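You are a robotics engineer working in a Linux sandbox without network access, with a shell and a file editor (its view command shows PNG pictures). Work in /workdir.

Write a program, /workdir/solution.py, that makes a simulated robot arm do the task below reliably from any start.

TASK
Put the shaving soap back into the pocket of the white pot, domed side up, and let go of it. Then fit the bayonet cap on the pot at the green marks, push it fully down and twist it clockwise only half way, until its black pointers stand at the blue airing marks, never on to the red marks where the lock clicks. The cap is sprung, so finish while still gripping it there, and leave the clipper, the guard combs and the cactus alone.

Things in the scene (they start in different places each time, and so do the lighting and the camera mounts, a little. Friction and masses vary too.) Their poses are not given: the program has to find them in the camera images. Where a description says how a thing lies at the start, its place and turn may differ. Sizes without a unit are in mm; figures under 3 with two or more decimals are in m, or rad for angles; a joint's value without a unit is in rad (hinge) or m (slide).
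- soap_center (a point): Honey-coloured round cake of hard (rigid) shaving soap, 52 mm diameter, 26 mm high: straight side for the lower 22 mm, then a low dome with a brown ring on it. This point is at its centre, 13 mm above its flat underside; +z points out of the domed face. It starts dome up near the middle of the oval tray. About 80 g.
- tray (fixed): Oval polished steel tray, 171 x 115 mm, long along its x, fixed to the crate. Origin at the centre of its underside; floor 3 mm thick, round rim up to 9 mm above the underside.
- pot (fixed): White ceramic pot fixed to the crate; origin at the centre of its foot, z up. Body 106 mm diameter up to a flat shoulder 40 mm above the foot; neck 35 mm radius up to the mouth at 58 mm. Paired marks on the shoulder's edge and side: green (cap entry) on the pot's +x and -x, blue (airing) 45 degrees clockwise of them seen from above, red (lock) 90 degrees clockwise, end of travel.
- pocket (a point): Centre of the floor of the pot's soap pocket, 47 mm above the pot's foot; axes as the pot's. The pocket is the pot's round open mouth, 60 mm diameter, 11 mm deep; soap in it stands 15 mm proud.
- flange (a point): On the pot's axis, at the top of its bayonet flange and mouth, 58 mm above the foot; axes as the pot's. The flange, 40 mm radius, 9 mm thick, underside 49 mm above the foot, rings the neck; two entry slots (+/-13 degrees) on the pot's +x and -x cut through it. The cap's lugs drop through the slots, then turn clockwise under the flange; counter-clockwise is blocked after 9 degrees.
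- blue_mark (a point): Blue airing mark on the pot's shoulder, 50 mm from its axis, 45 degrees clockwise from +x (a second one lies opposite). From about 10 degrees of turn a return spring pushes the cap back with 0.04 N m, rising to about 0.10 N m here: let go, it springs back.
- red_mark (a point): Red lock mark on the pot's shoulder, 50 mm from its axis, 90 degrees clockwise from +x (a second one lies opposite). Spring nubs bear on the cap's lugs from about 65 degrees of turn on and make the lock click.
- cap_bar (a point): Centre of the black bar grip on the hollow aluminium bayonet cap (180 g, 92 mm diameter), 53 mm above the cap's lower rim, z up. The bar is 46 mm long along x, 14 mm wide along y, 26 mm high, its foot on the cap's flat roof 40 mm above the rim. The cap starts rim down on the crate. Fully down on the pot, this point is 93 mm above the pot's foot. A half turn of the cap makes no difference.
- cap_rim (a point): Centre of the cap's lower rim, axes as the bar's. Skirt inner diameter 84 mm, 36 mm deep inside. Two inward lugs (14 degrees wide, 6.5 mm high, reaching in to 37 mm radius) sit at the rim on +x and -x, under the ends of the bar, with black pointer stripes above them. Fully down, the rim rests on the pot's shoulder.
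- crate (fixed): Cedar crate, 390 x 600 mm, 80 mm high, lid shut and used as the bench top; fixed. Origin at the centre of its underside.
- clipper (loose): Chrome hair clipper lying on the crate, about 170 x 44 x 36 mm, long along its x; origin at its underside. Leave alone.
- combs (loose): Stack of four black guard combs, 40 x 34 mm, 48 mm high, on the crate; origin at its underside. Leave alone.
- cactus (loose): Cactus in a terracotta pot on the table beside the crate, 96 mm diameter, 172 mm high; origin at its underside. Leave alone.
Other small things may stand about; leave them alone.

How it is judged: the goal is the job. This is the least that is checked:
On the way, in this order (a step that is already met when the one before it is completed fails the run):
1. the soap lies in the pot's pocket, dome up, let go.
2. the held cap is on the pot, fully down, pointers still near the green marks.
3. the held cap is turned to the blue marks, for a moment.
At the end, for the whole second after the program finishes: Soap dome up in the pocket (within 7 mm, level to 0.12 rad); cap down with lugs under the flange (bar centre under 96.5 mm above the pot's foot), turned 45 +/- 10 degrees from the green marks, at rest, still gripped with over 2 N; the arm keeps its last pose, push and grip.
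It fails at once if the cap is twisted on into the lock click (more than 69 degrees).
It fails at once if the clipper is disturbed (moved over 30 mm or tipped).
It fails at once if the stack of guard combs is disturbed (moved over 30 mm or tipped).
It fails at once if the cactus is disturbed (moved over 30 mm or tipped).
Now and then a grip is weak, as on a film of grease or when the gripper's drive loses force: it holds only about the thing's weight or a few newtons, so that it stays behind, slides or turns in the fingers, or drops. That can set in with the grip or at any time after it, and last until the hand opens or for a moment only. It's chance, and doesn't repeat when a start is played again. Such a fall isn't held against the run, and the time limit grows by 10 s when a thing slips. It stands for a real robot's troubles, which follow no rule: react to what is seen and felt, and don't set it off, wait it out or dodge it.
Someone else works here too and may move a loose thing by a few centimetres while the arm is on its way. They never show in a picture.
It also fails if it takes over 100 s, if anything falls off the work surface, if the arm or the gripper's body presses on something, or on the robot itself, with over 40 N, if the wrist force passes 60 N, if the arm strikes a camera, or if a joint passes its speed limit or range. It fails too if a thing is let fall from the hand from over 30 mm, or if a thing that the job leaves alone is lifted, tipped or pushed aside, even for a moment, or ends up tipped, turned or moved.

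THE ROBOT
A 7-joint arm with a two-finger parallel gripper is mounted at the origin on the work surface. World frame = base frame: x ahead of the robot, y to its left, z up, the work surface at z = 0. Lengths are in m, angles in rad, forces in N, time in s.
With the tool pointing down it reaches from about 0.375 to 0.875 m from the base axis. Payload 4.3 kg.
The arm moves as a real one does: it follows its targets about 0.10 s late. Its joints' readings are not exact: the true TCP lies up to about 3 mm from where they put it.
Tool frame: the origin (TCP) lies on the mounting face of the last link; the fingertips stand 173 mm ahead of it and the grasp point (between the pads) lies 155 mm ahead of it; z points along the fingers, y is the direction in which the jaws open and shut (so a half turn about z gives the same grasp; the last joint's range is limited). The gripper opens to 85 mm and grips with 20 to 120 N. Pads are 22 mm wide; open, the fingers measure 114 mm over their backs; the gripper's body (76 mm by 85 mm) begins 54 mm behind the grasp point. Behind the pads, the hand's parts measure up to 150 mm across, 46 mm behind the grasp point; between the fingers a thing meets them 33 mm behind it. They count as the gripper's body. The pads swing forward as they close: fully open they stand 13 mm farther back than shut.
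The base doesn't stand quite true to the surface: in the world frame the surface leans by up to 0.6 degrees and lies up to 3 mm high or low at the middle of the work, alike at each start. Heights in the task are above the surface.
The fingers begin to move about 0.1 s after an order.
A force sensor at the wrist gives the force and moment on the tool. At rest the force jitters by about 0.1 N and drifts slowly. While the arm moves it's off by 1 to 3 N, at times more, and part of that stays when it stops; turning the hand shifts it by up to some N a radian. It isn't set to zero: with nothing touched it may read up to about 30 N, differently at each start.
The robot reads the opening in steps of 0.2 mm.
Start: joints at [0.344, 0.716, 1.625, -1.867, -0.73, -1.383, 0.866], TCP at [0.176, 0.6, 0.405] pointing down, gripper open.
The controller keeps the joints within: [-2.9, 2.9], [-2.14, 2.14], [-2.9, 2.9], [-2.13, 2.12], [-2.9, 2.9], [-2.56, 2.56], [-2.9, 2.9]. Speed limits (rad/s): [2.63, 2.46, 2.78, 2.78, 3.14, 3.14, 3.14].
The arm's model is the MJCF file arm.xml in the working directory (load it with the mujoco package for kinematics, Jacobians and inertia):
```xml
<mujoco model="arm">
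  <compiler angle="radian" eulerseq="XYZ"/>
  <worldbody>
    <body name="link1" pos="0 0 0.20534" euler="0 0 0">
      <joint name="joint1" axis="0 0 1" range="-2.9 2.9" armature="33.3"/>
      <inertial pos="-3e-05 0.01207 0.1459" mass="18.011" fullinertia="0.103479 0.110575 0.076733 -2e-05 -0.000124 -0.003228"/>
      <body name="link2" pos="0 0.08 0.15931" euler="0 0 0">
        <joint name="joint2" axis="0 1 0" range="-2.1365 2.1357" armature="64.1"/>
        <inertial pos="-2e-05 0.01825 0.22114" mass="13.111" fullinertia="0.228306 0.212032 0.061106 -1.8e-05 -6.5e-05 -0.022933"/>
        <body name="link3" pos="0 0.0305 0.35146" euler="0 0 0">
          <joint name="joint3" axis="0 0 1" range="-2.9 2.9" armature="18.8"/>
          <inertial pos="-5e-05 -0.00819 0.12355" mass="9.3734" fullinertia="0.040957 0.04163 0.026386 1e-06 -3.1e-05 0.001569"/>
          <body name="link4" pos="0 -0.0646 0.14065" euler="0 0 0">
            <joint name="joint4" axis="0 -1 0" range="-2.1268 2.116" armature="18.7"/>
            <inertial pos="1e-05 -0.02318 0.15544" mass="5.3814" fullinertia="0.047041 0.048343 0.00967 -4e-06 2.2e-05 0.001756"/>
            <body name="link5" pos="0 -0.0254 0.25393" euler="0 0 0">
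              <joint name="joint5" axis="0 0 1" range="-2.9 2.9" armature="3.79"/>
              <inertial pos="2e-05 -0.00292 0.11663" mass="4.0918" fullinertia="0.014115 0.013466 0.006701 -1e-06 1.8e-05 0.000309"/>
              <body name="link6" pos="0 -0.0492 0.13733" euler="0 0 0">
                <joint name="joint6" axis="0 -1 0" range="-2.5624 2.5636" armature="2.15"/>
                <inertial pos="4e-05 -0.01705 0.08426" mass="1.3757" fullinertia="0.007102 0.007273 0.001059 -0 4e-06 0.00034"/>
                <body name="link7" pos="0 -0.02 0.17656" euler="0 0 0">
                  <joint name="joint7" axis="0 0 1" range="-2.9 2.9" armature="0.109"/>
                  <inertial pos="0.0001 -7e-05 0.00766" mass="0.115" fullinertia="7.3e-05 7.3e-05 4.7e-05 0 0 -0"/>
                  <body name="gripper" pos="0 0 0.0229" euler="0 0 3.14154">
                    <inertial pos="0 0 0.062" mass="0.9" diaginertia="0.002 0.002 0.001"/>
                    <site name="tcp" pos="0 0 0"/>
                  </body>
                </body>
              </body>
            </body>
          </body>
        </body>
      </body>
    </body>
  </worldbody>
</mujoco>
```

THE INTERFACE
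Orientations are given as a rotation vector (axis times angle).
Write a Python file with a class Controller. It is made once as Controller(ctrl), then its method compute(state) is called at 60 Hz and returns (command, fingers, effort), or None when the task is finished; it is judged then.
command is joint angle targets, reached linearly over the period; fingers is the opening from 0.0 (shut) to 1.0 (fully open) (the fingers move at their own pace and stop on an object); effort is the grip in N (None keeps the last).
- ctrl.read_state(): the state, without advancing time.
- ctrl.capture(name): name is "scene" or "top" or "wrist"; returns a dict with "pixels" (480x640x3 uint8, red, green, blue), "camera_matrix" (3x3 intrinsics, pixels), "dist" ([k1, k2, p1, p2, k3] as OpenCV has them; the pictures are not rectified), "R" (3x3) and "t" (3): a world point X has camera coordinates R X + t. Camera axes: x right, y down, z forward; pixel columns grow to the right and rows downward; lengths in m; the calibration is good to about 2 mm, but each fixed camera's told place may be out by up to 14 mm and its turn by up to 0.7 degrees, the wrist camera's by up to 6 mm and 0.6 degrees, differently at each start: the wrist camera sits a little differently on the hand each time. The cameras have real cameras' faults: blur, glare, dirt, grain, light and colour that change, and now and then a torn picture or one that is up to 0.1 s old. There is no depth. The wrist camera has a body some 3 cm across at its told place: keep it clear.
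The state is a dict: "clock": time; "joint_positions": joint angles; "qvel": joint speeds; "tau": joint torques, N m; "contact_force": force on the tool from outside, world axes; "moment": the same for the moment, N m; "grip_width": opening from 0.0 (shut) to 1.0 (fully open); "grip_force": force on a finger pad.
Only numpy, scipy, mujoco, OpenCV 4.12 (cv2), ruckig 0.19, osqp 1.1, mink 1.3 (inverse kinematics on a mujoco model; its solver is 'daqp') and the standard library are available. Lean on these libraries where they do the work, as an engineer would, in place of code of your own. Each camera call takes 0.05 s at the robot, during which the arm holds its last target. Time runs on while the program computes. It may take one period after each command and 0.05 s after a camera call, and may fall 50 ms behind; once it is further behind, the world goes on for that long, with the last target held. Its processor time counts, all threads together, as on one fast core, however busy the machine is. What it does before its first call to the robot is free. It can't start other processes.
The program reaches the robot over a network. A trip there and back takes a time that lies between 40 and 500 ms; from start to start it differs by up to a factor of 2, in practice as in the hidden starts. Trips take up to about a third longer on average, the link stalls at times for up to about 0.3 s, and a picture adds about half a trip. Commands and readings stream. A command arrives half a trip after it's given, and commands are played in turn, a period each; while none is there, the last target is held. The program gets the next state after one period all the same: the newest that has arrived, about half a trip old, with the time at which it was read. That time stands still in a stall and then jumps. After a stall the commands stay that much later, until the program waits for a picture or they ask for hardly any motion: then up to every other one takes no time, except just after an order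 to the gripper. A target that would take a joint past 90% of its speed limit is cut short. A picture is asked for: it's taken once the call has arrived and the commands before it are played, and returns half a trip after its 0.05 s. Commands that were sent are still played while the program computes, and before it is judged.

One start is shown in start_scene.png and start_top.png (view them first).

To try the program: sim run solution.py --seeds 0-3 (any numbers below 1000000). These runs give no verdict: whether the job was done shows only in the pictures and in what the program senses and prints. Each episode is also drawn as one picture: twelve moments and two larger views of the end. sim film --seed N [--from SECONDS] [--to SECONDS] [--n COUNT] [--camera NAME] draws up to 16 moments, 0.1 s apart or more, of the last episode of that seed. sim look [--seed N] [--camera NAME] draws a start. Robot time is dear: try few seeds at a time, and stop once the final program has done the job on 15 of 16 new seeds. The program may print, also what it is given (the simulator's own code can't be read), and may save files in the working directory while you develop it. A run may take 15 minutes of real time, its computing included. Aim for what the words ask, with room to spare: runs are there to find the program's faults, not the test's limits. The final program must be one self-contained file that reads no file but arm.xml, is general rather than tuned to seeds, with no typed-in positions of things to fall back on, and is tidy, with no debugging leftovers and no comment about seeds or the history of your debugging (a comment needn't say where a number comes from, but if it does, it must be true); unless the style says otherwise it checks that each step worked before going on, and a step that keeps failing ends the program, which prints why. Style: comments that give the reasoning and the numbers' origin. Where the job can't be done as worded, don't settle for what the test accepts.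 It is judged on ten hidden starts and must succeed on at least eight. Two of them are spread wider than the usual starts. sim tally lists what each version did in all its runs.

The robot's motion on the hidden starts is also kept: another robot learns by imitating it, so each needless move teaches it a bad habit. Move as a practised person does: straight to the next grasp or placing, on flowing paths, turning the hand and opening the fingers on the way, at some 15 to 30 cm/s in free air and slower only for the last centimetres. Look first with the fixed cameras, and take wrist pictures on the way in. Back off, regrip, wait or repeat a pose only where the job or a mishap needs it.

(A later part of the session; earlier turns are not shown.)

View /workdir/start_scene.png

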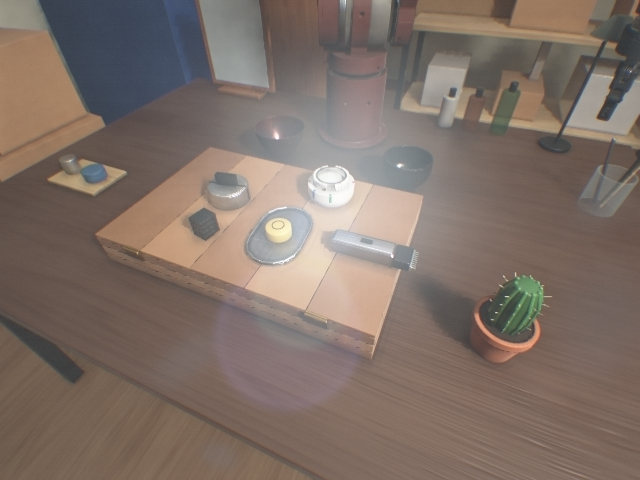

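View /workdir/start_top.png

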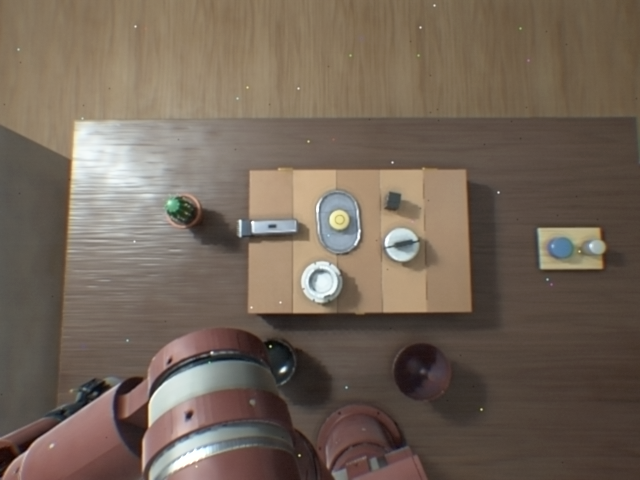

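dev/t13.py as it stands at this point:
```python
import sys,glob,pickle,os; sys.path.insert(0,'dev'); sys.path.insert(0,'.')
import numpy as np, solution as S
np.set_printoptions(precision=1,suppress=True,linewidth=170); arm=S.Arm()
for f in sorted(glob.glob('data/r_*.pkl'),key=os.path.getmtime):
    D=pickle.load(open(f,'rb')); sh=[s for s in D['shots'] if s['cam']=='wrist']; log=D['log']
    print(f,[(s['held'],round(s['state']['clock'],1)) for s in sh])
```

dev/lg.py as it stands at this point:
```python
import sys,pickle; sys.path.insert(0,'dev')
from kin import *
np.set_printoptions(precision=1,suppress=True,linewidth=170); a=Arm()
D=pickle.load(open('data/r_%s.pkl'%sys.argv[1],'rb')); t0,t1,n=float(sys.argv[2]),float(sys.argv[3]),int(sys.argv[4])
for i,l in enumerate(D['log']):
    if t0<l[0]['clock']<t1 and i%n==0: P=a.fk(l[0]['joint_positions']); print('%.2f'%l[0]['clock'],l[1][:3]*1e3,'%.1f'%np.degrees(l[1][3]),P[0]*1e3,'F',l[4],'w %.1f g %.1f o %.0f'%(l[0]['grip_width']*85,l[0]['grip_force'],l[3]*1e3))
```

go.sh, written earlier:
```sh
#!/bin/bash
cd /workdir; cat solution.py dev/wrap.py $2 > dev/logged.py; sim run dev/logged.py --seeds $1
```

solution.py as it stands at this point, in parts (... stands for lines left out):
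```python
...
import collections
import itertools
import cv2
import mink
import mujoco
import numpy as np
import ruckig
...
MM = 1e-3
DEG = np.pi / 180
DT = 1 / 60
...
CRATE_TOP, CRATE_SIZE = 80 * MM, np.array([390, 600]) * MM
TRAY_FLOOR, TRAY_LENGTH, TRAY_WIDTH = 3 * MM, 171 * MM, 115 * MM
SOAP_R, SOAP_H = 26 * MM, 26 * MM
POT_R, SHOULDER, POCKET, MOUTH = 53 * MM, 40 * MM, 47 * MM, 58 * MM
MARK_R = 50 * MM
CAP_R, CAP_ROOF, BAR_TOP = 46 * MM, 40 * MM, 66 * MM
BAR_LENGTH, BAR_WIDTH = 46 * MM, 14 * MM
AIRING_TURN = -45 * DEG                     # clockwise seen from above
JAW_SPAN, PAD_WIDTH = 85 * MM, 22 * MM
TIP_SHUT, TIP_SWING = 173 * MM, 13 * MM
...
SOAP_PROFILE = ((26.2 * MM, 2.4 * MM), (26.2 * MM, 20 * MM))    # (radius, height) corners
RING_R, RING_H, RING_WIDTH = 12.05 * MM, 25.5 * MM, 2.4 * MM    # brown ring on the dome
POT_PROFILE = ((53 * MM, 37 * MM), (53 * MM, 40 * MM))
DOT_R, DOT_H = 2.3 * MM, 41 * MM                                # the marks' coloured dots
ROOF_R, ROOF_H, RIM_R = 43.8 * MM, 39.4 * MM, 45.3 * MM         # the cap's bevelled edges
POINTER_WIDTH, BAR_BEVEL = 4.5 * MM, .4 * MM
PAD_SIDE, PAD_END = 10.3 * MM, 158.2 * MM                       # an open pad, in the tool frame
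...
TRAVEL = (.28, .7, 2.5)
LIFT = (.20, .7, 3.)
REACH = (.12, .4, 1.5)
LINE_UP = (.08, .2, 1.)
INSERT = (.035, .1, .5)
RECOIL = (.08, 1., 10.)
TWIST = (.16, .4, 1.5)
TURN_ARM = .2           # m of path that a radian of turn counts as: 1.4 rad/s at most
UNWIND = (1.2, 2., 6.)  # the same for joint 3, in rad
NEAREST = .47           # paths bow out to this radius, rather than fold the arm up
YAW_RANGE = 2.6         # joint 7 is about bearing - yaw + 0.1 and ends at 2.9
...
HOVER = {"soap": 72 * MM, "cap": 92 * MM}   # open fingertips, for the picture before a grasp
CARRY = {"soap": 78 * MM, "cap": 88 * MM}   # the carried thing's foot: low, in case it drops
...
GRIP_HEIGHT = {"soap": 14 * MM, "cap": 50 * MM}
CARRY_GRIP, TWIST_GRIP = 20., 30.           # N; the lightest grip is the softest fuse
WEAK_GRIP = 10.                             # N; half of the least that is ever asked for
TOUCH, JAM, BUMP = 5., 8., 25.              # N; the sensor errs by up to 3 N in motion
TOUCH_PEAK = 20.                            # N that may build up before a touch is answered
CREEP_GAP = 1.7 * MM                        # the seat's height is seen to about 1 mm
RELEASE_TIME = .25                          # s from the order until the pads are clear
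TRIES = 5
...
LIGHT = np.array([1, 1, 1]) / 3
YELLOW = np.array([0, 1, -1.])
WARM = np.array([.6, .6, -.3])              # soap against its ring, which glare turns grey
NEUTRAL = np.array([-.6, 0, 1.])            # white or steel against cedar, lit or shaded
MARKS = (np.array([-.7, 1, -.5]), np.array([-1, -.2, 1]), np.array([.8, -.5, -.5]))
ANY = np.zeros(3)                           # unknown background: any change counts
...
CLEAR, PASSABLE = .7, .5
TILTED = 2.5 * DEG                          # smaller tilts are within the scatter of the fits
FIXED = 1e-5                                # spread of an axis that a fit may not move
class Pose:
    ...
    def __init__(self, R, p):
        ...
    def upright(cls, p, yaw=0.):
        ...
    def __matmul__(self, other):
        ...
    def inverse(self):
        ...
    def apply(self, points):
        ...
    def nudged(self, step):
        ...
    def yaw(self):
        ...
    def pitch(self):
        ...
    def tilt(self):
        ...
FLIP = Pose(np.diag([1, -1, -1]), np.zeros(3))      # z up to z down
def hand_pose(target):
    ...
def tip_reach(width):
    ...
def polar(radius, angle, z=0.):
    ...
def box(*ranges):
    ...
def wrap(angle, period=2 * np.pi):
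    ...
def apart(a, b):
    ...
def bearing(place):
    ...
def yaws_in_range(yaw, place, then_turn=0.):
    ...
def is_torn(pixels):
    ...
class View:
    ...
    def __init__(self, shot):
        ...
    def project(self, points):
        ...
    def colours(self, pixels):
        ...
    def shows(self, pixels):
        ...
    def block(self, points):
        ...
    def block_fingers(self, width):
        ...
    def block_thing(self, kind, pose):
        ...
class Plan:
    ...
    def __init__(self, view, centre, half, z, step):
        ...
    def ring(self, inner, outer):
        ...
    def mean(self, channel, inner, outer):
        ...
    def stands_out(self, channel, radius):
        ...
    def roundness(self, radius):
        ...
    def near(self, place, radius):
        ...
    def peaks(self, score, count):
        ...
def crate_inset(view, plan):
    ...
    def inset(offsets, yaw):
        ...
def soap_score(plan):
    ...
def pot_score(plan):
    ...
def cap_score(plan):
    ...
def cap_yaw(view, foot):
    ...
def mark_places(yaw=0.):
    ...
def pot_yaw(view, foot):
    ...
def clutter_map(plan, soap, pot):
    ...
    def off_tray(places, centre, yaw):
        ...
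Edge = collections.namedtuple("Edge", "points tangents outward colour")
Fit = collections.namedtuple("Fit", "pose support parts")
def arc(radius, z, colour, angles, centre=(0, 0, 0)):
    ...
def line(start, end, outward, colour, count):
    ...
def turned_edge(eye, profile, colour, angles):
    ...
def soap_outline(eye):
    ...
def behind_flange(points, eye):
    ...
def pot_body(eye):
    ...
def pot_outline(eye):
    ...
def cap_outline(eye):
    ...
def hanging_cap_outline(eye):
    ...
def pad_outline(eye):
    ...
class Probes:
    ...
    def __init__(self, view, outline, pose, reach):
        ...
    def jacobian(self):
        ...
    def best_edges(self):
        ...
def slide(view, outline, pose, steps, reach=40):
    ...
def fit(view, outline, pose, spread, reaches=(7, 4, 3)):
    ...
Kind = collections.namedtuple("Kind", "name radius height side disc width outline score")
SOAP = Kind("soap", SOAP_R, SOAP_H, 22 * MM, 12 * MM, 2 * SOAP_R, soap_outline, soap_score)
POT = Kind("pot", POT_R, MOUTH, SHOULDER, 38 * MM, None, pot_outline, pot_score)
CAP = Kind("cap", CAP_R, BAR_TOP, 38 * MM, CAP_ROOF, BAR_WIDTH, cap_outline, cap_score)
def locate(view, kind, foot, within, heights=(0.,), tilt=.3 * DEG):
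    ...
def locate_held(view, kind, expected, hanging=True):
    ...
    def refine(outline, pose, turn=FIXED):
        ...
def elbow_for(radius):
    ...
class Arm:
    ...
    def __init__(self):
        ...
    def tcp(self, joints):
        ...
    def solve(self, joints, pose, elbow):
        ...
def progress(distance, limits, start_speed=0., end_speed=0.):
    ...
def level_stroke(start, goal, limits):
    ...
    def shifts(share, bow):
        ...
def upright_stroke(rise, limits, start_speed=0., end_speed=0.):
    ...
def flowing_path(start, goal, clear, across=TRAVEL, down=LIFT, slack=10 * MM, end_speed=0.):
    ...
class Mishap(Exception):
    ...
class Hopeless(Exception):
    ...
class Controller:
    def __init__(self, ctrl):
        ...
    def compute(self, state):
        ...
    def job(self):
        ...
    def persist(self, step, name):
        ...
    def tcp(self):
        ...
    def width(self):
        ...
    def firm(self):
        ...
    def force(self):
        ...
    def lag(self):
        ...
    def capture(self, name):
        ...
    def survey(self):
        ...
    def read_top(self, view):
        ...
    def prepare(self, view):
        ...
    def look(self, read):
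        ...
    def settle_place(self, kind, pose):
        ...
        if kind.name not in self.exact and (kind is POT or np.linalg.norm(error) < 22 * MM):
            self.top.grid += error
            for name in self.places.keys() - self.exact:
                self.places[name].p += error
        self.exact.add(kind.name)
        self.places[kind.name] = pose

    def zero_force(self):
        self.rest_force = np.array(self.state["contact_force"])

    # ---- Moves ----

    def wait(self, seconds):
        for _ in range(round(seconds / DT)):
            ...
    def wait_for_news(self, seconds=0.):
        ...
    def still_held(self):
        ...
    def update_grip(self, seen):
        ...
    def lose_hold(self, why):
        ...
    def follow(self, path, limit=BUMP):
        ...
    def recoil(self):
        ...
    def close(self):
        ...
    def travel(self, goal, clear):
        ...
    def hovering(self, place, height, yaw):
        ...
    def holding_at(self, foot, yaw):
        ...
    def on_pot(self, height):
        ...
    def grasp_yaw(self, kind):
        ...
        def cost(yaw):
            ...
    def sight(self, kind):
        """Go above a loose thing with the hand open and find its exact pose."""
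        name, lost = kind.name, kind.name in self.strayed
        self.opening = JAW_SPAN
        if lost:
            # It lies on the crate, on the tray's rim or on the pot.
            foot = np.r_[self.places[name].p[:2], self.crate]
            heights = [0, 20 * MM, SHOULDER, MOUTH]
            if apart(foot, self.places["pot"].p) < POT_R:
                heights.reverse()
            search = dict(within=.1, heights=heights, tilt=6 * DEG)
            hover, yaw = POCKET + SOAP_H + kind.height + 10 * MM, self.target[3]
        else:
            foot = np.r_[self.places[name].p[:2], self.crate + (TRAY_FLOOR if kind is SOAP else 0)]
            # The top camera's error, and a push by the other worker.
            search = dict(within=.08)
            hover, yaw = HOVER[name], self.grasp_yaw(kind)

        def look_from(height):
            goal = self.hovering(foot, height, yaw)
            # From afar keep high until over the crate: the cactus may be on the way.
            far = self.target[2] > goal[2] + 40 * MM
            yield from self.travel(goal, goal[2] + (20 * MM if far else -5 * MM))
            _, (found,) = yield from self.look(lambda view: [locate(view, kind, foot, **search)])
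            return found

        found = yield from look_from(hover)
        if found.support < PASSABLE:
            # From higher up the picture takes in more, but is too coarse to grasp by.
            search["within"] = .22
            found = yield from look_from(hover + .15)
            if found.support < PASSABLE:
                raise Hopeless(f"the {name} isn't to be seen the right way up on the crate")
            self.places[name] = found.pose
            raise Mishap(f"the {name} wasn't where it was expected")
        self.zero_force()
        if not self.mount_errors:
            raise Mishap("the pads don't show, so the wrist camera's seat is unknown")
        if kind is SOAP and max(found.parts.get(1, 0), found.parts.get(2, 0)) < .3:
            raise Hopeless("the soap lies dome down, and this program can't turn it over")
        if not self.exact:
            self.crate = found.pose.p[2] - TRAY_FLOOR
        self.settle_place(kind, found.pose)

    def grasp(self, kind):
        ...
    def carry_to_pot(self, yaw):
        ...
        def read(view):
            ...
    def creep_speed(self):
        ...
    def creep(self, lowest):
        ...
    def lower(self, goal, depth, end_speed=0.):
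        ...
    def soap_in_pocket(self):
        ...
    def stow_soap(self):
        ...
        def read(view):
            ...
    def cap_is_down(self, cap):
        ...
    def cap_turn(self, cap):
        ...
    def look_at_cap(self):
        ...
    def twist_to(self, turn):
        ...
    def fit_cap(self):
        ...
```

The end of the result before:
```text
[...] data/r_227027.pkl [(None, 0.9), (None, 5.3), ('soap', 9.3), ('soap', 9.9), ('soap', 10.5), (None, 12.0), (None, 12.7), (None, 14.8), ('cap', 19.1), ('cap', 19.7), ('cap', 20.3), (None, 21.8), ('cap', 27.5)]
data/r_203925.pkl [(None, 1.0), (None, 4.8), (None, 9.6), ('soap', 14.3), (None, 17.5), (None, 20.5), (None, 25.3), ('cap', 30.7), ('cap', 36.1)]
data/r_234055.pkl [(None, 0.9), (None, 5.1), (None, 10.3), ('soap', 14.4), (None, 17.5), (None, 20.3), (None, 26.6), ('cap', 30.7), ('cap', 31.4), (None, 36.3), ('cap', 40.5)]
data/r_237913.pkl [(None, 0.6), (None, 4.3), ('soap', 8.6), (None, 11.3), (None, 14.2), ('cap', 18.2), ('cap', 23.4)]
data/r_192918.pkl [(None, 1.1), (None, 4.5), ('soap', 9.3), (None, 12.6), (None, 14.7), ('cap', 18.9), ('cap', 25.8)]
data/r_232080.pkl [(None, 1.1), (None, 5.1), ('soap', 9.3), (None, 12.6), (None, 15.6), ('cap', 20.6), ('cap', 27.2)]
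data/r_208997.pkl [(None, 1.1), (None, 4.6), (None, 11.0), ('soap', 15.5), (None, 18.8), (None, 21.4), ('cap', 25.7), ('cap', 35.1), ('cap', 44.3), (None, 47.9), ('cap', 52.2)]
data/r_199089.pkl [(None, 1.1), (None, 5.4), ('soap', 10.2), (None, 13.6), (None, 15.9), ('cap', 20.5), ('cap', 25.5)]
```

```bash
cd /workdir && cat > dev/t13.py <<'E'
import sys,glob,pickle,os; sys.path.insert(0,'dev'); sys.path.insert(0,'.')
import numpy as np, solution as S
from solution import *
np.set_printoptions(precision=1,suppress=True,linewidth=190); arm=S.Arm()
class C(S.Controller):
    def __init__(s): s.arm=arm; s.mount=None; s.mount_errors=[]
for f in sorted(glob.glob('data/r_*.pkl'),key=os.path.getmtime):
    D=pickle.load(open(f,'rb')); sh=[s for s in D['shots'] if s['cam']=='wrist']; log=D['log']
    c=C(); print(f)
    for i,s in enumerate(sh):
        c.state=s['state']; v=View(s)
        if c.mount is None: c.mount=c.tcp.inverse()@v.camera
        c.prepare(v)
        if i==0: continue
        nxt=sh[min(i+1,len(sh)-1)]['places']; P={k:Pose(*x) for k,x in s['places'].items()}
        t=s['state']['clock']
        if s['held'] is None:
            k=min(P,key=lambda k:apart(P[k].p,s['target'])+(k=='soap')*.005)
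            kind={'soap':SOAP,'pot':POT,'cap':CAP}[k]
            if k=='pot':
                so=locate(v,SOAP,P['pot'].p+[0,0,POCKET],.03,tilt=4*DEG); v.block_thing(SOAP,so.pose)
            r=locate(v,kind,np.r_[P[k].p[:2],.083+(k=='soap')*.003],.08)
            print('  %.1f see'%t,k,r.pose.p*1e3-[0,0,3*(k=='soap')],'s%.2f'%r.support)
        elif s['held']=='cap':
            g=Pose(*s['grip']); r=locate_held(v,CAP,v.hand@g); 
            print('  %.1f held cap: foot below tcp: assumed %.1f seen %.1f s%.2f'%(t,g.p[2]*1e3,(v.hand.inverse()@r.pose).p[2]*1e3,r.support))
    # events
    was=False; touched=False
    for l in log:
        st=l[0]; w=st['grip_width']*85; h=st['grip_force']>10 and 11<w<16
        z=arm.tcp(st['joint_positions']).p*1e3
        if h and not was: print('  %.1f grasp cap tcp'%st['clock'],z); touched=False
        if h and l[4][2]>5 and not touched: print('  %.1f touch tcp'%st['clock'],z); touched=True
        if h and l[4][2]<1: touched=False
        was=h
E
python dev/t13.py
```

```text
data/r_263067.pkl
  5.0 see soap [641.3  56.4  81.7] s0.92
  12.1 see pot [526.7 154.5  82.5] s0.99
  14.6 see cap [ 559.9 -204.8   81.7] s0.82
  22.5 held cap: foot below tcp: assumed 222.9 seen 222.1 s0.97
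  28.9 held cap: foot below tcp: assumed 222.2 seen 221.9 s0.95
  19.1 grasp cap tcp [ 559.9 -205.4  303.6]
  19.1 touch tcp [ 559.9 -205.4  303.6]
  26.4 touch tcp [526.1 154.2 344. ]
data/r_198037.pkl
  5.2 see soap [ 505.3 -156.4   83.1] s0.94
  12.5 see pot [461.8  80.8  83.6] s0.98
  14.4 see cap [570.4 178.2  83.9] s0.97
  18.8 held cap: foot below tcp: assumed 222.9 seen 223.4 s0.92
  25.7 held cap: foot below tcp: assumed 223.7 seen 224.1 s0.92
  15.9 grasp cap tcp [570.  177.8 305.2]
  15.9 touch tcp [570.  177.8 305.2]
  23.2 touch tcp [462.   80.1 346.3]
data/r_212044.pkl
  5.0 see soap [ 525.1 -107.3   82.5] s0.89
  18.3 see pot [602.7 104.   81.9] s0.98
  20.1 see cap [455.6 141.1  82.6] s0.88
  24.1 held cap: foot below tcp: assumed 222.9 seen 222.1 s0.73
  27.7 held cap: foot below tcp: assumed 222.5 seen 220.3 s0.75
  34.5 held cap: foot below tcp: assumed 220.3 seen 220.9 s0.74
  21.5 grasp cap tcp [455.5 141.  304.4]
  21.5 touch tcp [455.5 141.  304.4]
  25.5 touch tcp [601.1 105.3 360.5]
  32.0 touch tcp [612.6  97.1 343.5]
data/r_227027.pkl
  5.3 see soap [ 563.4 -103.    81.9] s0.92
  12.0 see soap [549.9  50.7  93.1] s0.22
  12.7 see pot [556.7  59.2  82.6] s0.96
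  14.8 see cap [598.9 223.2  82.4] s0.88
  19.1 held cap: foot below tcp: assumed 222.9 seen 223.1 s0.11
  19.7 held cap: foot below tcp: assumed 222.9 seen 223.7 s0.15
  20.3 held cap: foot below tcp: assumed 222.9 seen 223.5 s0.15
  21.8 see cap [537.8  66.   88. ] s0.31
  27.5 held cap: foot below tcp: assumed 222.9 seen 223.4 s0.95
  16.4 grasp cap tcp [598.6 223.3 305.1]
  16.4 touch tcp [598.6 223.3 305.1]
  23.4 grasp cap tcp [556.9  59.  344.9]
  23.4 touch tcp [556.9  59.  344.9]
  24.9 touch tcp [557.2  60.  344.9]
data/r_203925.pkl
  4.8 see soap [508.6  56.5  84.2] s0.88
  9.6 see soap [498.1  54.5  83. ] s0.95
  17.5 see pot [ 614.9 -202.6   82. ] s0.91
  20.5 see cap [559.8 238.6  83. ] s0.79
  25.3 see cap [552.  237.4  83.1] s0.90
  30.7 held cap: foot below tcp: assumed 222.9 seen 229.4 s0.84
  36.1 held cap: foot below tcp: assumed 229.4 seen 229.2 s0.92
  22.0 grasp cap tcp [559.5 238.7 305. ]
  22.0 touch tcp [559.5 238.7 305. ]
  27.2 grasp cap tcp [552.1 237.4 306.3]
  27.2 touch tcp [552.1 237.4 306.3]
  33.6 touch tcp [ 616.9 -201.5  351.6]
data/r_234055.pkl
  5.1 see soap [595.1 -10.8  82.6] s0.93
  10.3 see soap [504.4  67.8  80.8] s0.95
  17.5 see pot [467.1 145.7  82.9] s0.98
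  20.3 see cap [ 537.9 -240.    84.3] s0.84
  26.6 see cap [480.5  34.7  88.8] s0.54
  30.7 held cap: foot below tcp: assumed 222.7 seen 223.3 s0.69
  31.4 held cap: foot below tcp: assumed 222.7 seen 223.4 s0.75
  36.3 see cap [476.1 147.5  97.5] s0.33
  40.5 held cap: foot below tcp: assumed 222.9 seen 223.5 s0.98
  21.9 grasp cap tcp [ 537.9 -239.7  307.2]
  21.9 touch tcp [ 537.9 -239.7  307.2]
  28.4 grasp cap tcp [479.   36.  312.1]
  28.4 touch tcp [479.   36.  312.1]
  33.6 touch tcp [475.7 145.1 347.7]
  37.9 grasp cap tcp [466.1 147.  347.1]
  37.9 touch tcp [466.1 147.  347.1]
data/r_237913.pkl
  4.3 see soap [609.1 106.1  81.1] s0.87
  11.3 see pot [ 496.5 -213.6   82.4] s1.00
  14.2 see cap [433.9   6.   83.2] s0.92
  18.2 held cap: foot below tcp: assumed 222.9 seen 223.3 s0.90
  23.4 held cap: foot below tcp: assumed 223.1 seen 223.9 s1.00
  15.6 grasp cap tcp [433.5   5.9 305.2]
  15.6 touch tcp [433.5   5.9 305.2]
  21.0 touch tcp [ 496.8 -212.3  344.8]
data/r_192918.pkl
  4.5 see soap [471.6 172.6  84.1] s0.86
  12.6 see pot [ 452.3 -194.2   83. ] s0.91
  14.7 see cap [515.8 -59.1  82.3] s0.83
  18.9 held cap: foot below tcp: assumed 222.9 seen 221.1 s0.83
  25.8 held cap: foot below tcp: assumed 222.0 seen 221.3 s0.90
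  16.4 grasp cap tcp [515.6 -59.6 303.9]
  23.2 touch tcp [ 453.  -194.5  344.3]
data/r_232080.pkl
  5.1 see soap [571.2  51.1  81.6] s0.93
  12.6 see pot [528.5 208.3  82.4] s0.98
  15.6 see cap [ 520.2 -212.    82.4] s0.90
  20.6 held cap: foot below tcp: assumed 222.9 seen 223.1 s0.77
  27.2 held cap: foot below tcp: assumed 223.0 seen 221.9 s0.90
  17.1 grasp cap tcp [ 520.4 -211.6  304.5]
  17.1 touch tcp [ 520.4 -211.6  304.5]
  24.5 touch tcp [529.3 207.8 344.7]
data/r_208997.pkl
  4.6 see soap [521.9 158.2  82. ] s0.89
  11.0 see soap [517.9 158.7  81.4] s0.90
  18.8 see pot [452.6  -6.7  82.7] s0.94
  21.4 see cap [ 445.1 -184.7   84.6] s0.81
  25.7 held cap: foot below tcp: assumed 222.9 seen 222.1 s0.79
  35.1 held cap: foot below tcp: assumed 222.5 seen 211.8 s0.81
  44.3 held cap: foot below tcp: assumed 211.8 seen 213.8 s0.79
  47.9 see cap [436.9   2.1  96.6] s0.47
  52.2 held cap: foot below tcp: assumed 222.9 seen 224.1 s0.83
  23.1 grasp cap tcp [ 444.8 -185.2  306.6]
  23.1 touch tcp [ 444.8 -185.2  306.6]
  32.6 touch tcp [452.8  -6.5 336.4]
  41.7 touch tcp [451.9  -6.  336.4]
  49.5 grasp cap tcp [453.   -5.8 346.6]
  49.5 touch tcp [453.   -5.8 346.6]
  51.3 touch tcp [452.7  -5.8 346.7]
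data/r_199089.pkl
  5.4 see soap [ 493.3 -149.5   83.8] s0.95
  13.6 see pot [538.1 200.9  82.8] s0.90
  15.9 see cap [439.8 -40.1  87. ] s0.85
  20.5 held cap: foot below tcp: assumed 222.9 seen 225.1 s0.82
  25.5 held cap: foot below tcp: assumed 224.0 seen 224.8 s0.85
  17.6 grasp cap tcp [439.5 -40.4 309.3]
  22.9 touch tcp [538.2 201.1 348.8]
```

```bash
cd /workdir && python - <<'E'
s=open('solution.py').read()
s=s.replace('''    def zero_force(self):
''','''    def grounded(self, cap):
        """A sighted cap, moved along the line of sight onto the lid or the shoulder if it is near one.

        Its distance is told by its size, which its shiny bevel blurs. Measured against touch,
        that height can be 3 mm out, while the lid is level with the pot's foot to about 1 mm.
        """
        ray = cap.p + [0, 0, CAP_ROOF] - (self.tcp @ self.mount).p
        for height in (0., SHOULDER):
            rise = self.on_pot(height)[2] - cap.p[2]
            if abs(rise) < 6 * MM and cap.tilt < TILTED:
                return Pose(cap.R, cap.p + ray * rise / ray[2])
        return cap

    def zero_force(self):
''')
s=s.replace('''            self.crate = found.pose.p[2] - TRAY_FLOOR
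        self.settle_place(kind, found.pose)
''','''            self.crate = found.pose.p[2] - TRAY_FLOOR
        self.settle_place(kind, self.grounded(found.pose) if kind is CAP else found.pose)
''')
open('solution.py','w').write(s)
E
cat > dev/t14.py <<'E'
import sys,glob,pickle,os; sys.path.insert(0,'dev'); sys.path.insert(0,'.')
import numpy as np, solution as S
from solution import *
np.set_printoptions(precision=1,suppress=True,linewidth=190); arm=S.Arm()
class C(S.Controller):
    def __init__(s): s.arm=arm; s.mount=None; s.mount_errors=[]
for f in sorted(glob.glob('data/r_*.pkl'),key=os.path.getmtime):
    D=pickle.load(open(f,'rb')); sh=[s for s in D['shots'] if s['cam']=='wrist']; log=D['log']
    c=C(); last=None
    for i,s in enumerate(sh):
        c.state=s['state']; v=View(s)
        if c.mount is None: c.mount=c.tcp.inverse()@v.camera
        c.prepare(v); c.places=P={k:Pose(*x) for k,x in s['places'].items()}
        if s['held'] is None and i and apart(P['cap'].p,s['target'])<.03 and last is None:
            r=locate(v,CAP,np.r_[P['cap'].p[:2],.083],.08).pose; last=(r,c.grounded(r)); t=s['state']['clock']
        elif s['held']=='cap' and last:
            h=[l for l in log if l[0]['clock']>t and l[0]['grip_force']>10][5]; hand=hand_pose(h[1])
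            seen=v.hand.inverse()@locate_held(v,CAP,v.hand@Pose(*s['grip'])).pose
            print(f,'seen-raw',(seen.p-(hand.inverse()@last[0]).p)*1e3,'seen-grounded',(seen.p-(hand.inverse()@last[1]).p)*1e3); break
E
python dev/t14.py; awk 'length>110' solution.py
```

```text
data/r_263067.pkl seen-raw [ 0.7 -0.2 -0.5] seen-grounded [1.  0.1 0.3]
data/r_198037.pkl seen-raw [-1.1 -0.2  0.3] seen-grounded [-1.  -0.2  0.2]
data/r_212044.pkl seen-raw [ 0.6 -0.3 -0.9] seen-grounded [ 0.9 -0.3 -1.4]
data/r_227027.pkl seen-raw [ 0.7 -0.2  0.1] seen-grounded [ 0.6 -0.2  0.4]
data/r_203925.pkl seen-raw [-0.2 -0.2  6.5] seen-grounded [ 0.2 -0.1  5.6]
data/r_234055.pkl seen-raw [3.1 0.6 0.4] seen-grounded [ 3.8  0.6 -1. ]
data/r_237913.pkl seen-raw [-0.  -0.1  0.3] seen-grounded [ 0.4 -0.  -0.6]
data/r_192918.pkl seen-raw [ 0.4 -0.8 -2.1] seen-grounded [ 0.  -0.9 -1.4]
data/r_232080.pkl seen-raw [-0.5 -0.7  0.2] seen-grounded [-0.5 -0.7  0.2]
data/r_208997.pkl seen-raw [ 0.5 -0.1 -1. ] seen-grounded [ 1.2  0.1 -2.8]
data/r_199089.pkl seen-raw [-0.5 -0.8  1.9] seen-grounded [ 1.5 -0.7 -2.3]
```

```bash
cd /workdir && python - <<'E'
s=open('solution.py').read()
a=s.index('    def grounded(self, cap):'); b=s.index('    def zero_force(self):')
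s=s[:a]+'''    def grounded(self, cap):
        """A sighted cap, set on the lid or on the pot's shoulder if it is close to one.

        Its height is told by its size in the picture, which its shiny bevel blurs. Measured against
        touch that can be 3 mm out, while the lid is level with the pot's foot to about 1 mm.
        """
        for height in (0., SHOULDER):
            z = self.on_pot(height)[2]
            if abs(z - cap.p[2]) < 6 * MM and cap.tilt < TILTED:
                return Pose(cap.R, [*cap.p[:2], z])
        return cap

'''+s[b:]
open('solution.py','w').write(s)
E
dev/go.sh 103,104,105
```

```text
seed 103: ran (28.38 s, 0.09 s of it while the program computed)
  peaks (forces smoothed over 0.04 s; joint_speed as a share of its limit): {'wrist_N': 16.04, 'joint_speed': 0.44}; upsets: ['cap was moved 18 mm at 3.6 s']
  printed:
      1.1 lag 0.52 {'soap': array([ 497.5, -122.5]), 'cap': array([445. ,  -2.5]), 'pot': array([542.5, 222.5])} capyaw 34
    id 199089
      5.4 look x1 | [ 493.4 -149.3   87. ] y-0.0 t0.0 s0.93
     10.2 look x1 | [542.  222.3 161.5] y73.6 t0.0 s0.85 | [538.  201.3  83.1] y24.2 t0.0 s0.81
            vs expected [ 0.1  0.1 -0.4] pitch 0.0 grip 21.0 N 50.6 mm F [-0.2 -0.4 -0.5] dpot [ -4.5 -21.2   3.1]
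     11.7 entry servo err [ 0.6 -0.5]
     13.5 look x1 | [536.9 198.7 126.7] y-0.0 t0.0 s0.88 | [538.1 200.9  82.7] y24.2 t0.0 s0.90
     15.8 look x1 | [439.8 -40.   86.6] y32.5 t0.0 s0.84
     20.2 look x1 | [536.1 201.4 172.2] y23.5 t0.1 s0.85 | [537.8 201.2  82.8] y24.0 t0.0 s0.98
            vs expected [-0.6  0.8  1.2] pitch 0.0 grip 21.2 N 13.3 mm F [-0.1  0.1 -1.2] dpot [-0.3  0.3  0. ]
     21.7 entry servo err [ 0.3 -0.2]
     24.3 creep True foot-seat -0.8 [ 0.4 -0.5  5.1] r 0.57
     26.9 look x1 | [537.2 201.9 123.3] y-20.9 t0.0 s0.81
            vs expected [-1.  -0.1  1.3] pitch -0.0 grip 31.1 N 13.3 mm F [ 0.6  1.9 16. ] dpot [-0.6  0.7 40.5]
    Done: the cap is held 44.8 degrees from the green marks.
    mount [-1.9  3.7  0.4 -1.3  3.6 -0.  -1.3  3.6 -0.3 -1.5  3.6  0.1]
seed 104: ran (28.93 s, 0.14 s of it while the program computed)
  peaks (forces smoothed over 0.04 s; joint_speed as a share of its limit): {'wrist_N': 16.9, 'joint_speed': 0.56}
  printed:
      1.1 lag 0.55 {'soap': array([ 600. , -182.5]), 'cap': array([447.5, 127.5]), 'pot': array([520., -20.])} capyaw 6
    id 239992
      5.9 look x1 | [ 608.5 -194.9   85.7] y-0.0 t0.0 s0.95
     10.1 look x1 | [529.3 -32.1 160.4] y73.6 t0.0 s0.96 | [528.9 -27.7  82.7] y153.9 t0.0 s0.98
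            vs expected [ 0.3  0.1 -0.6] pitch -0.0 grip 21.0 N 50.6 mm F [-0.  -0.2 -1.1] dpot [0.4 4.7 2.7]
     11.5 entry servo err [0.2 0.3]
     13.4 look x1 | [527.8 -28.3 128.1] y-0.0 t0.0 s0.84 | [528.9 -27.9  82.5] y153.9 t0.0 s0.97
     15.8 look x1 | [454.6 121.5  84. ] y5.3 t0.0 s0.93
     19.9 look x1 | [528.5 -27.2 171.5] y-26.2 t0.0 s0.96 | [528.4 -27.9  82.5] y153.8 t0.0 s0.96
            vs expected [-0.1  0.4  0.7] pitch 0.0 grip 21.5 N 13.3 mm F [-0.   0.1 -2.2] dpot [-0.5 -0.1 -0. ]
     21.4 entry servo err [0.2 0.3]
     24.8 creep True foot-seat -1.1 [-0.5  0.4  5.2] r 0.53
     27.4 look x1 | [528.7 -28.3 120.9] y-70.7 t0.0 s0.98
            vs expected [ 0.1 -0.1 -0.4] pitch 0.0 grip 31.8 N 13.3 mm F [ 2.8  0.1 16.9] dpot [ 0.3 -0.3 38.4]
    Done: the cap is held 44.7 degrees from the green marks.
    mount [-2.2 -0.5 -1.4 -1.7 -0.7 -2.  -1.9 -0.6 -1.8 -1.9 -0.5 -2. ]
seed 105: ran (24.62 s, 0.12 s of it while the program computed)
  peaks (forces smoothed over 0.04 s; joint_speed as a share of its limit): {'wrist_N': 29.65, 'joint_speed': 0.59}; upsets: ['cap was moved 29 mm at 3.4 s']
  printed:
      0.8 lag 0.41 {'soap': array([532.5, 187.5]), 'cap': array([547.5,  42.5]), 'pot': array([ 520., -180.])} capyaw 2
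    id 212928
      4.0 look x1 | [517.7 173.7  86.8] y-0.0 t0.0 s0.91
      8.6 look x1 | [ 504.8 -194.1  162.2] y73.6 t0.0 s0.74 | [ 507.7 -202.6   82.2] y0.5 t0.0 s0.89
            vs expected [ 0.1 -0.1  0.2] pitch -0.0 grip 21.0 N 50.6 mm F [ 0.4  0.  -0.8] dpot [ 2.5 -8.8  2.2]
      9.7 entry servo err [ 0.8 -0.3]
     11.7 look x1 | [ 506.5 -203.7  127.4] y-0.0 t0.0 s0.86 | [ 507.8 -202.7   82. ] y0.6 t0.0 s0.99
     13.9 look x1 | [554.3  44.2  82.4] y3.1 t0.0 s0.97
     18.1 look x1 | [ 507.4 -202.7  168.8] y0.2 t0.0 s0.89 | [ 508.1 -202.4   82. ] y0.3 t0.0 s0.98
            vs expected [ 0.   0.6 -3. ] pitch 0.0 grip 21.7 N 13.3 mm F [-0.2  0.2 -1.7] dpot [0.3 0.4 0. ]
     19.4 entry servo err [ 0.4 -0. ]
     20.6 creep True foot-seat 1.4 [-0.7 -1.3  6. ] r 0.55
     23.2 look x1 | [ 508.7 -202.6  122. ] y-43.6 t0.1 s0.95
            vs expected [ 0.  -0.2 -1.3] pitch 0.0 grip 30.2 N 13.1 mm F [-1.  -2.4 25.3] dpot [ 0.6 -0.2 39.9]
    Done: the cap is held 44.3 degrees from the green marks.
    mount [ 1.2  6.2 -1.1  2.   6.3 -2.2  1.7  6.2 -1.8]
seed 103 drawn, picture: /workdir/pics/film_30_103.png
seed 104 drawn, picture: /workdir/pics/film_30_104.png
seed 105 drawn, picture: /workdir/pics/film_30_105.png
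3 run
```

```bash
cd /workdir && python dev/lg.py 212928 14.4 17 3; python dev/lg.py 212928 19.4 21.5 5; echo; python dev/lg.py 203925 26.6 28.6 3
```

```text
14.43 [553.9  43.7 322.9] 3.0 [538.3  22.7 336.2] F [-0.1 -0.7 -0. ] w 53.8 g 0.0 o 34
14.49 [554.2  44.1 319.3] 3.1 [541.3  26.3 336.1] F [-0.4 -0.6  0.1] w 45.0 g 0.0 o 34
14.54 [554.3  44.2 315.8] 3.1 [544.5  30.2 335.6] F [-0.2 -0.8 -0.1] w 37.3 g 0.0 o 34
14.60 [554.3  44.2 312.6] 3.1 [548.4  35.1 334.2] F [-0.1 -0.4  0.2] w 34.1 g 0.0 o 34
14.64 [554.3  44.2 309.8] 3.1 [550.7  38.5 332.4] F [0.1 0.1 0.8] w 33.9 g 0.0 o 34
14.69 [554.3  44.2 307.6] 3.1 [552.6  41.7 329.5] F [0.2 0.6 0.8] w 33.9 g 0.0 o 34
14.75 [554.3  44.2 306.2] 3.1 [553.6  44.2 325.2] F [-0.2  0.4  0.4] w 33.9 g 0.0 o 34
14.79 [554.3  44.2 305.4] 3.1 [554.5  45.2 322.1] F [-0.2  0.4 -0.2] w 33.9 g 0.0 o 34
14.85 [554.3  44.2 305. ] 3.1 [556.4  45.7 318.3] F [ 0.6 -0.4 -0.1] w 33.9 g 0.0 o 34
14.89 [554.3  44.2 305. ] 3.1 [557.1  45.9 315.8] F [ 0.4 -0.3  0.2] w 33.9 g 0.0 o 34
14.94 [554.3  44.2 305. ] 3.1 [557.   45.9 312.8] F [ 0.6 -0.1  0.3] w 33.9 g 0.0 o 0
14.99 [554.3  44.2 305. ] 3.1 [556.1  45.7 310. ] F [ 0.4  0.1 -0.2] w 33.9 g 0.0 o 0
15.04 [554.3  44.2 305. ] 3.1 [555.   45.5 307.5] F [-0.2 -0.  -0.6] w 33.9 g 0.0 o 0
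15.09 [554.3  44.2 305. ] 3.1 [554.2  45.4 305.8] F [-0.3  0.3 -0.3] w 33.9 g 0.0 o 0
15.13 [554.3  44.2 305. ] 3.1 [553.9  45.3 305. ] F [-0.2  0.  -0.4] w 33.9 g 0.0 o 0
15.19 [554.3  44.2 305. ] 3.1 [553.9  45.3 304.8] F [ 0.2  0.1 -0.1] w 33.9 g 0.0 o 0
15.24 [554.3  44.2 305. ] 3.1 [553.9  45.3 304.8] F [ 0.1 -0.2 -0. ] w 33.9 g 0.0 o 0
15.28 [554.3  44.2 305. ] 3.1 [553.9  45.3 304.8] F [ 0.3 -0.1  0.1] w 33.4 g 0.0 o 0
15.34 [554.3  44.2 305. ] 3.1 [554.   45.3 304.8] F [0.  0.1 0.1] w 25.8 g 0.0 o 0
15.39 [554.3  44.2 305. ] 3.1 [554.   45.1 304.8] F [0.3 0.2 0.2] w 18.3 g 0.0 o 0
15.44 [554.3  44.2 305. ] 3.1 [554.1  44.9 304.8] F [-0.2  2.6  9.4] w 13.3 g 21.8 o 0
15.49 [554.3  44.2 305. ] 3.1 [554.1  44.7 304.8] F [-0.3  3.5 16.1] w 13.3 g 22.7 o 0
15.54 [554.3  44.2 305.1] 3.1 [554.1  44.6 304.8] F [-0.2  3.1 14.8] w 13.3 g 22.6 o 0
15.59 [554.3  44.2 305.8] 3.1 [554.1  44.6 304.8] F [-0.   2.9 14.9] w 13.3 g 22.6 o 0
15.64 [554.3  44.2 307.3] 3.1 [554.1  44.6 304.8] F [ 0.   3.1 14.9] w 13.3 g 22.5 o 0
15.69 [554.3  44.2 310. ] 3.1 [554.1  44.6 304.8] F [-0.3  3.6 14.8] w 13.3 g 22.5 o 0
15.74 [554.3  44.2 314.4] 3.1 [554.1  44.6 304.8] F [ 0.   3.2 15. ] w 13.3 g 22.5 o 0
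15.78 [554.3  44.2 320.5] 3.1 [554.1  44.6 304.8] F [ 0.   3.2 14.9] w 13.3 g 22.5 o 0
15.84 [554.3  44.2 327.8] 3.1 [554.1  44.6 304.8] F [-0.1  3.3 15.3] w 13.3 g 22.5 o 0
15.89 [554.3  44.2 336.1] 3.1 [554.1  44.6 304.8] F [ 0.1  3.3 14.9] w 13.3 g 22.5 o 0
15.93 [554.3  44.1 345. ] 3.1 [554.1  44.6 304.8] F [ 0.2  3.1 13.5] w 13.3 g 22.4 o 0
15.98 [554.2  44.  354.1] 3.1 [554.1  44.5 305. ] F [ 0.2 -0.2 -2.5] w 13.3 g 20.3 o 0
16.03 [554.1  43.5 363. ] 3.0 [553.7  44.5 306. ] F [ 1.2 -0.2 -2.7] w 13.3 g 20.3 o 0
16.09 [553.9  42.3 371.4] 3.0 [552.1  44.2 309.2] F [-0.2 -0.1 -2.9] w 13.3 g 20.3 o 0
16.14 [553.5  40.  378.8] 3.0 [550.9  43.9 314.5] F [-0.6 -0.1 -3.1] w 13.3 g 20.3 o 0
16.19 [552.8  36.4 384.9] 3.0 [550.9  43.7 322.3] F [-0.6 -0.1 -3.2] w 13.3 g 20.3 o 0
16.24 [551.8  31.2 389.4] 2.9 [551.7  43.8 331.9] F [-0.8  0.1 -2.9] w 13.3 g 20.3 o 0
16.28 [550.5  24.2 392.3] 2.9 [552.5  43.8 340.4] F [-0.2  0.7 -2.7] w 13.3 g 20.3 o 0
16.34 [548.9  15.6 393.9] 2.8 [553.1  43.8 352.4] F [-0.1  0.3 -2.3] w 13.3 g 20.3 o 0
16.38 [547.    5.3 394.6] 2.7 [553.3  43.6 360.7] F [-0.3  0.  -1.9] w 13.3 g 20.3 o 0
16.42 [544.8  -6.2 394.7] 2.5 [553.2  43.1 366.9] F [ 0.1  0.8 -1.7] w 13.3 g 20.3 o 0
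16.49 [542.4 -18.8 394.7] 2.4 [552.9  40.7 379.3] F [-0.1  0.6 -1.5] w 13.3 g 20.3 o 0
16.54 [539.9 -32.1 394.7] 2.3 [552.5  37.5 385.9] F [-0.1  1.4 -1. ] w 13.3 g 20.3 o 0
16.57 [537.4 -45.7 394.7] 2.1 [552.1  34.5 389.4] F [ 0.3  1.6 -1.5] w 13.3 g 20.3 o 0
16.63 [534.8 -59.5 394.7] 2.0 [551.2  27.2 393.6] F [-0.9  1.  -2.7] w 13.3 g 20.3 o 0
16.68 [532.2 -73.3 394.7] 1.9 [550.9  19.  396.1] F [-0.   1.4 -1.9] w 13.3 g 20.3 o 0
16.74 [529.6 -87.  394.7] 1.7 [550.1   7.  397.6] F [ 0.8  1.3 -1.7] w 13.3 g 20.3 o 0
16.79 [ 527.  -100.8  394.7] 1.6 [548.1  -4.8 397.7] F [ 0.5  1.1 -1.6] w 13.3 g 20.3 o 0
16.83 [ 524.4 -114.5  394.7] 1.4 [545.6 -15.5 397.3] F [ 0.6  0.5 -1.9] w 13.3 g 20.3 o 0
16.89 [ 521.9 -128.2  394.7] 1.3 [541.6 -31.3 396.5] F [ 0.6 -0.2 -1.9] w 13.3 g 20.2 o 0
16.93 [ 519.4 -141.4  394.7] 1.2 [538.8 -43.  396. ] F [-0.2  0.2 -1.3] w 13.3 g 18.9 o 0
16.99 [ 517.  -153.8  394.7] 1.1 [535.3 -59.5 395.7] F [-0.6 -0.1 -1.6] w 13.3 g 21.7 o 0
19.43 [ 508.1 -202.9  355.9] 0.6 [ 508.5 -203.   365. ] F [ 0.4 -0.9 -0.1] w 13.3 g 21.7 o 0
19.50 [ 508.1 -202.9  353.9] 0.6 [ 508.3 -202.9  363.3] F [ 0.1 -0.5 -0.4] w 13.3 g 21.7 o 0
19.60 [ 508.1 -202.9  352.1] 0.6 [ 508.1 -202.9  360.6] F [-0.1 -0.5 -0.1] w 13.3 g 21.7 o 0
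19.68 [ 508.1 -202.9  350.8] 0.6 [ 508.1 -202.9  358.3] F [-0.1 -0.7 -0.5] w 13.3 g 21.7 o 0
19.76 [ 508.1 -202.9  350. ] 0.6 [ 508.2 -202.9  356.4] F [-0.1 -0.3 -0.3] w 13.3 g 21.7 o 0
19.85 [ 508.1 -202.9  349.7] 0.6 [ 508.2 -202.9  354.3] F [ 0.2  0.2 -0.5] w 13.3 g 21.7 o 0
19.93 [ 508.1 -202.9  349.6] 0.6 [ 508.2 -202.9  352.4] F [ 0.3 -0.3 -0.6] w 13.3 g 21.7 o 0
19.99 [ 508.1 -202.9  349.4] 0.6 [ 508.1 -202.9  351.2] F [ 0.4  0.  -0.3] w 13.3 g 21.7 o 0
20.08 [ 508.1 -202.9  349.3] 0.6 [ 508.  -202.7  350. ] F [ 0.5 -0.2 -0.4] w 13.3 g 21.7 o 0
20.18 [ 508.1 -202.9  349.2] 0.6 [ 508.1 -202.7  349.6] F [-0.9 -0.2  3.6] w 13.3 g 22.2 o 0
20.27 [ 508.1 -202.9  349. ] 0.6 [ 508.1 -202.7  349.6] F [-0.7 -0.2  3.7] w 13.3 g 22.2 o 0
20.34 [ 508.1 -202.9  348.8] 0.6 [ 508.2 -202.8  349.6] F [-0.5 -0.1  3.5] w 13.3 g 22.2 o 0
20.43 [ 508.1 -202.9  348.7] 0.6 [ 508.3 -202.8  349.6] F [-0.5 -0.1  3.1] w 13.3 g 22.1 o 0
20.52 [ 508.1 -202.9  348.5] 0.6 [ 508.4 -202.8  349.6] F [-0.5  0.1  2.9] w 13.3 g 22.1 o 0
20.60 [ 508.1 -202.9  348.3] 0.6 [ 508.4 -202.8  349.5] F [-0.4 -0.6  4.1] w 13.3 g 22.2 o 0
20.68 [ 508.1 -202.9  349.4] 0.6 [ 508.2 -202.8  349.2] F [-0.8 -1.5 20.5] w 13.3 g 24.2 o 0
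20.77 [ 508.1 -202.9  349.4] 0.6 [ 508.3 -202.8  349.2] F [-3.  -0.4 27.8] w 13.3 g 25.2 o 0
20.85 [ 508.1 -202.9  349.4] 0.6 [ 508.3 -202.8  349.2] F [-2.7 -0.4 28. ] w 13.3 g 25.2 o 0
20.94 [ 508.1 -202.9  349.4] 0.5 [ 508.3 -202.8  349.2] F [-3.1  0.3 31.2] w 13.1 g 30.6 o 0
21.02 [ 508.1 -202.9  349.4] 0.1 [ 508.3 -202.8  349.2] F [-3.2  0.1 31. ] w 13.1 g 30.6 o 0
21.09 [ 508.1 -202.9  349.4] -1.0 [ 508.3 -202.8  349.2] F [-3.2 -0.1 31.1] w 13.1 g 30.6 o 0
21.18 [ 508.1 -202.9  349.4] -2.8 [ 508.3 -202.8  349.2] F [-3.3 -0.1 30.9] w 13.1 g 30.6 o 0
21.27 [ 508.1 -202.9  349.4] -5.4 [ 508.3 -202.8  349.2] F [-3.3  0.1 31. ] w 13.1 g 30.6 o 0
21.34 [ 508.1 -202.9  349.4] -8.7 [ 508.3 -202.8  349.2] F [-3.   0.4 31.1] w 13.1 g 30.7 o 0
21.43 [ 508.1 -202.9  349.4] -12.4 [ 508.3 -202.8  349.2] F [ 0.6 -0.  29.5] w 13.1 g 30.4 o 0

26.62 [552.  237.4 306.4] 17.5 [551.7 237.1 318.9] F [0.4 0.9 0.1] w 33.9 g 0.0 o 0
26.68 [552.  237.4 306.4] 17.5 [551.7 237.2 314.1] F [ 0.1  0.  -0.6] w 33.9 g 0.0 o 0
26.72 [552.  237.4 306.4] 17.5 [551.7 237.2 311.3] F [-0.3  0.1 -0.5] w 33.9 g 0.0 o 0
26.77 [552.  237.4 306.4] 17.5 [551.7 237.2 308.7] F [-0.4 -0.4 -0.3] w 33.9 g 0.0 o 0
26.82 [552.  237.4 306.4] 17.5 [551.8 237.2 306.9] F [-0.6 -0.2 -0.5] w 33.9 g 0.0 o 0
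26.85 [552.  237.4 306.4] 17.5 [551.8 237.2 306.5] F [-0.5 -0.1 -0.1] w 33.9 g 0.0 o 0
26.90 [552.  237.4 306.4] 17.5 [552.  237.3 306.2] F [-0.4 -0.1  0.1] w 33.9 g 0.0 o 0
26.98 [552.  237.4 306.4] 17.5 [552.1 237.4 306.2] F [-0.6 -0.2  0.1] w 33.9 g 0.0 o 0
27.02 [552.  237.4 306.4] 17.5 [552.1 237.4 306.2] F [-0.4 -0.1 -0. ] w 32.5 g 0.0 o 0
27.06 [552.  237.4 306.4] 17.5 [552.1 237.4 306.2] F [-0.5 -0.  -0.3] w 28.0 g 0.0 o 0
27.12 [552.  237.4 306.4] 17.5 [552.1 237.4 306.2] F [-0.5 -0.1 -0.1] w 19.4 g 0.0 o 0
27.18 [552.  237.4 306.4] 17.5 [552.1 237.4 306.3] F [-0.3 -0.5  8.3] w 13.3 g 21.9 o 0
27.21 [552.  237.4 306.4] 17.5 [552.1 237.4 306.3] F [-1.1  0.2 11.6] w 13.3 g 22.3 o 0
27.27 [552.  237.4 306.4] 17.5 [552.1 237.4 306.3] F [-1.   0.2 13.6] w 13.3 g 22.6 o 0
27.32 [552.  237.4 306.9] 17.5 [552.1 237.4 306.3] F [-1.2  0.4 13.5] w 13.3 g 22.6 o 0
27.38 [552.  237.4 308.1] 17.5 [552.1 237.4 306.3] F [-1.   0.4 13.5] w 13.3 g 22.6 o 0
27.40 [552.  237.4 310.4] 17.5 [552.1 237.4 306.3] F [-1.1  0.1 13.4] w 13.3 g 22.6 o 0
27.43 [552.  237.4 314.2] 17.5 [552.1 237.4 306.3] F [-1.3  0.5 13.4] w 13.3 g 22.6 o 0
27.51 [552.  237.4 319.7] 17.5 [552.1 237.4 306.3] F [-1.   0.4 13.3] w 13.3 g 22.6 o 0
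27.57 [552.  237.4 326.5] 17.5 [552.1 237.4 306.3] F [-1.1  0.4 13.5] w 13.3 g 22.6 o 0
27.62 [552.  237.4 334.4] 17.5 [552.1 237.4 306.3] F [-1.2  0.4 13.6] w 13.3 g 22.6 o 0
27.68 [552.  237.4 343. ] 17.5 [552.1 237.4 306.3] F [-0.9  0.3 13.6] w 13.3 g 22.6 o 0
27.72 [552.  237.2 351.7] 17.5 [552.1 237.4 306.3] F [-1.3  0.2 13.2] w 13.3 g 22.6 o 0
27.77 [552.1 236.7 360.4] 17.5 [552.1 237.4 306.3] F [-1.   0.1 12.1] w 13.3 g 22.5 o 0
27.81 [552.3 235.5 368.6] 17.5 [552.1 237.4 306.4] F [-0.6 -0.  -1.9] w 13.3 g 20.6 o 0
27.83 [552.6 233.2 375.9] 17.6 [552.1 237.4 306.6] F [-0.6  0.  -2.6] w 13.3 g 20.6 o 0
27.92 [553.1 229.5 382. ] 17.6 [551.1 236.8 309. ] F [-0.1  0.4 -3.4] w 13.3 g 20.6 o 0
27.98 [553.9 224.3 386.5] 17.7 [549.3 235.9 313.7] F [-0.9 -0.3 -3.7] w 13.3 g 20.5 o 0
28.02 [554.9 217.3 389.4] 17.8 [548.7 235.6 320.6] F [-0.4 -1.  -3.6] w 13.3 g 20.5 o 0
28.07 [556.2 208.6 391. ] 18.0 [549.1 235.8 329.6] F [-0.  -0.6 -3.3] w 13.3 g 20.6 o 0
28.12 [557.7 198.3 391.7] 18.1 [550.  236.3 339.8] F [ 0.2  0.  -2.3] w 13.3 g 20.6 o 0
28.18 [559.4 186.6 391.9] 18.3 [550.8 236.7 350.1] F [ 0.1  0.7 -2.3] w 13.3 g 20.6 o 0
28.23 [561.2 174.  391.9] 18.5 [551.1 236.8 360. ] F [ 0.   0.7 -2.5] w 13.3 g 20.6 o 0
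28.27 [563.2 160.6 391.9] 18.7 [551.  236.8 369. ] F [ 0.   0.4 -1. ] w 13.3 g 20.6 o 0
28.32 [565.2 146.9 391.9] 18.9 [550.9 236.2 375.7] F [-0.8  0.9 -1.2] w 13.3 g 20.6 o 0
28.37 [567.2 133.  391.9] 19.2 [551.1 234.2 382.3] F [-0.7  0.4 -1. ] w 13.3 g 20.6 o 0
28.42 [569.2 119.1 391.9] 19.4 [551.8 230.8 387.1] F [-1.   0.9 -2. ] w 13.3 g 20.6 o 0
28.46 [571.2 105.3 391.9] 19.6 [552.8 226.3 389.7] F [-1.4  0.4 -2.2] w 13.3 g 20.6 o 0
28.52 [573.2  91.4 391.9] 19.8 [555.8 216.2 392.8] F [-0.1  1.  -1.9] w 13.3 g 20.6 o 0
28.57 [575.2  77.6 391.9] 20.0 [558.6 206.4 394.2] F [ 0.5 -0.2 -2.1] w 13.3 g 20.6 o 0
```

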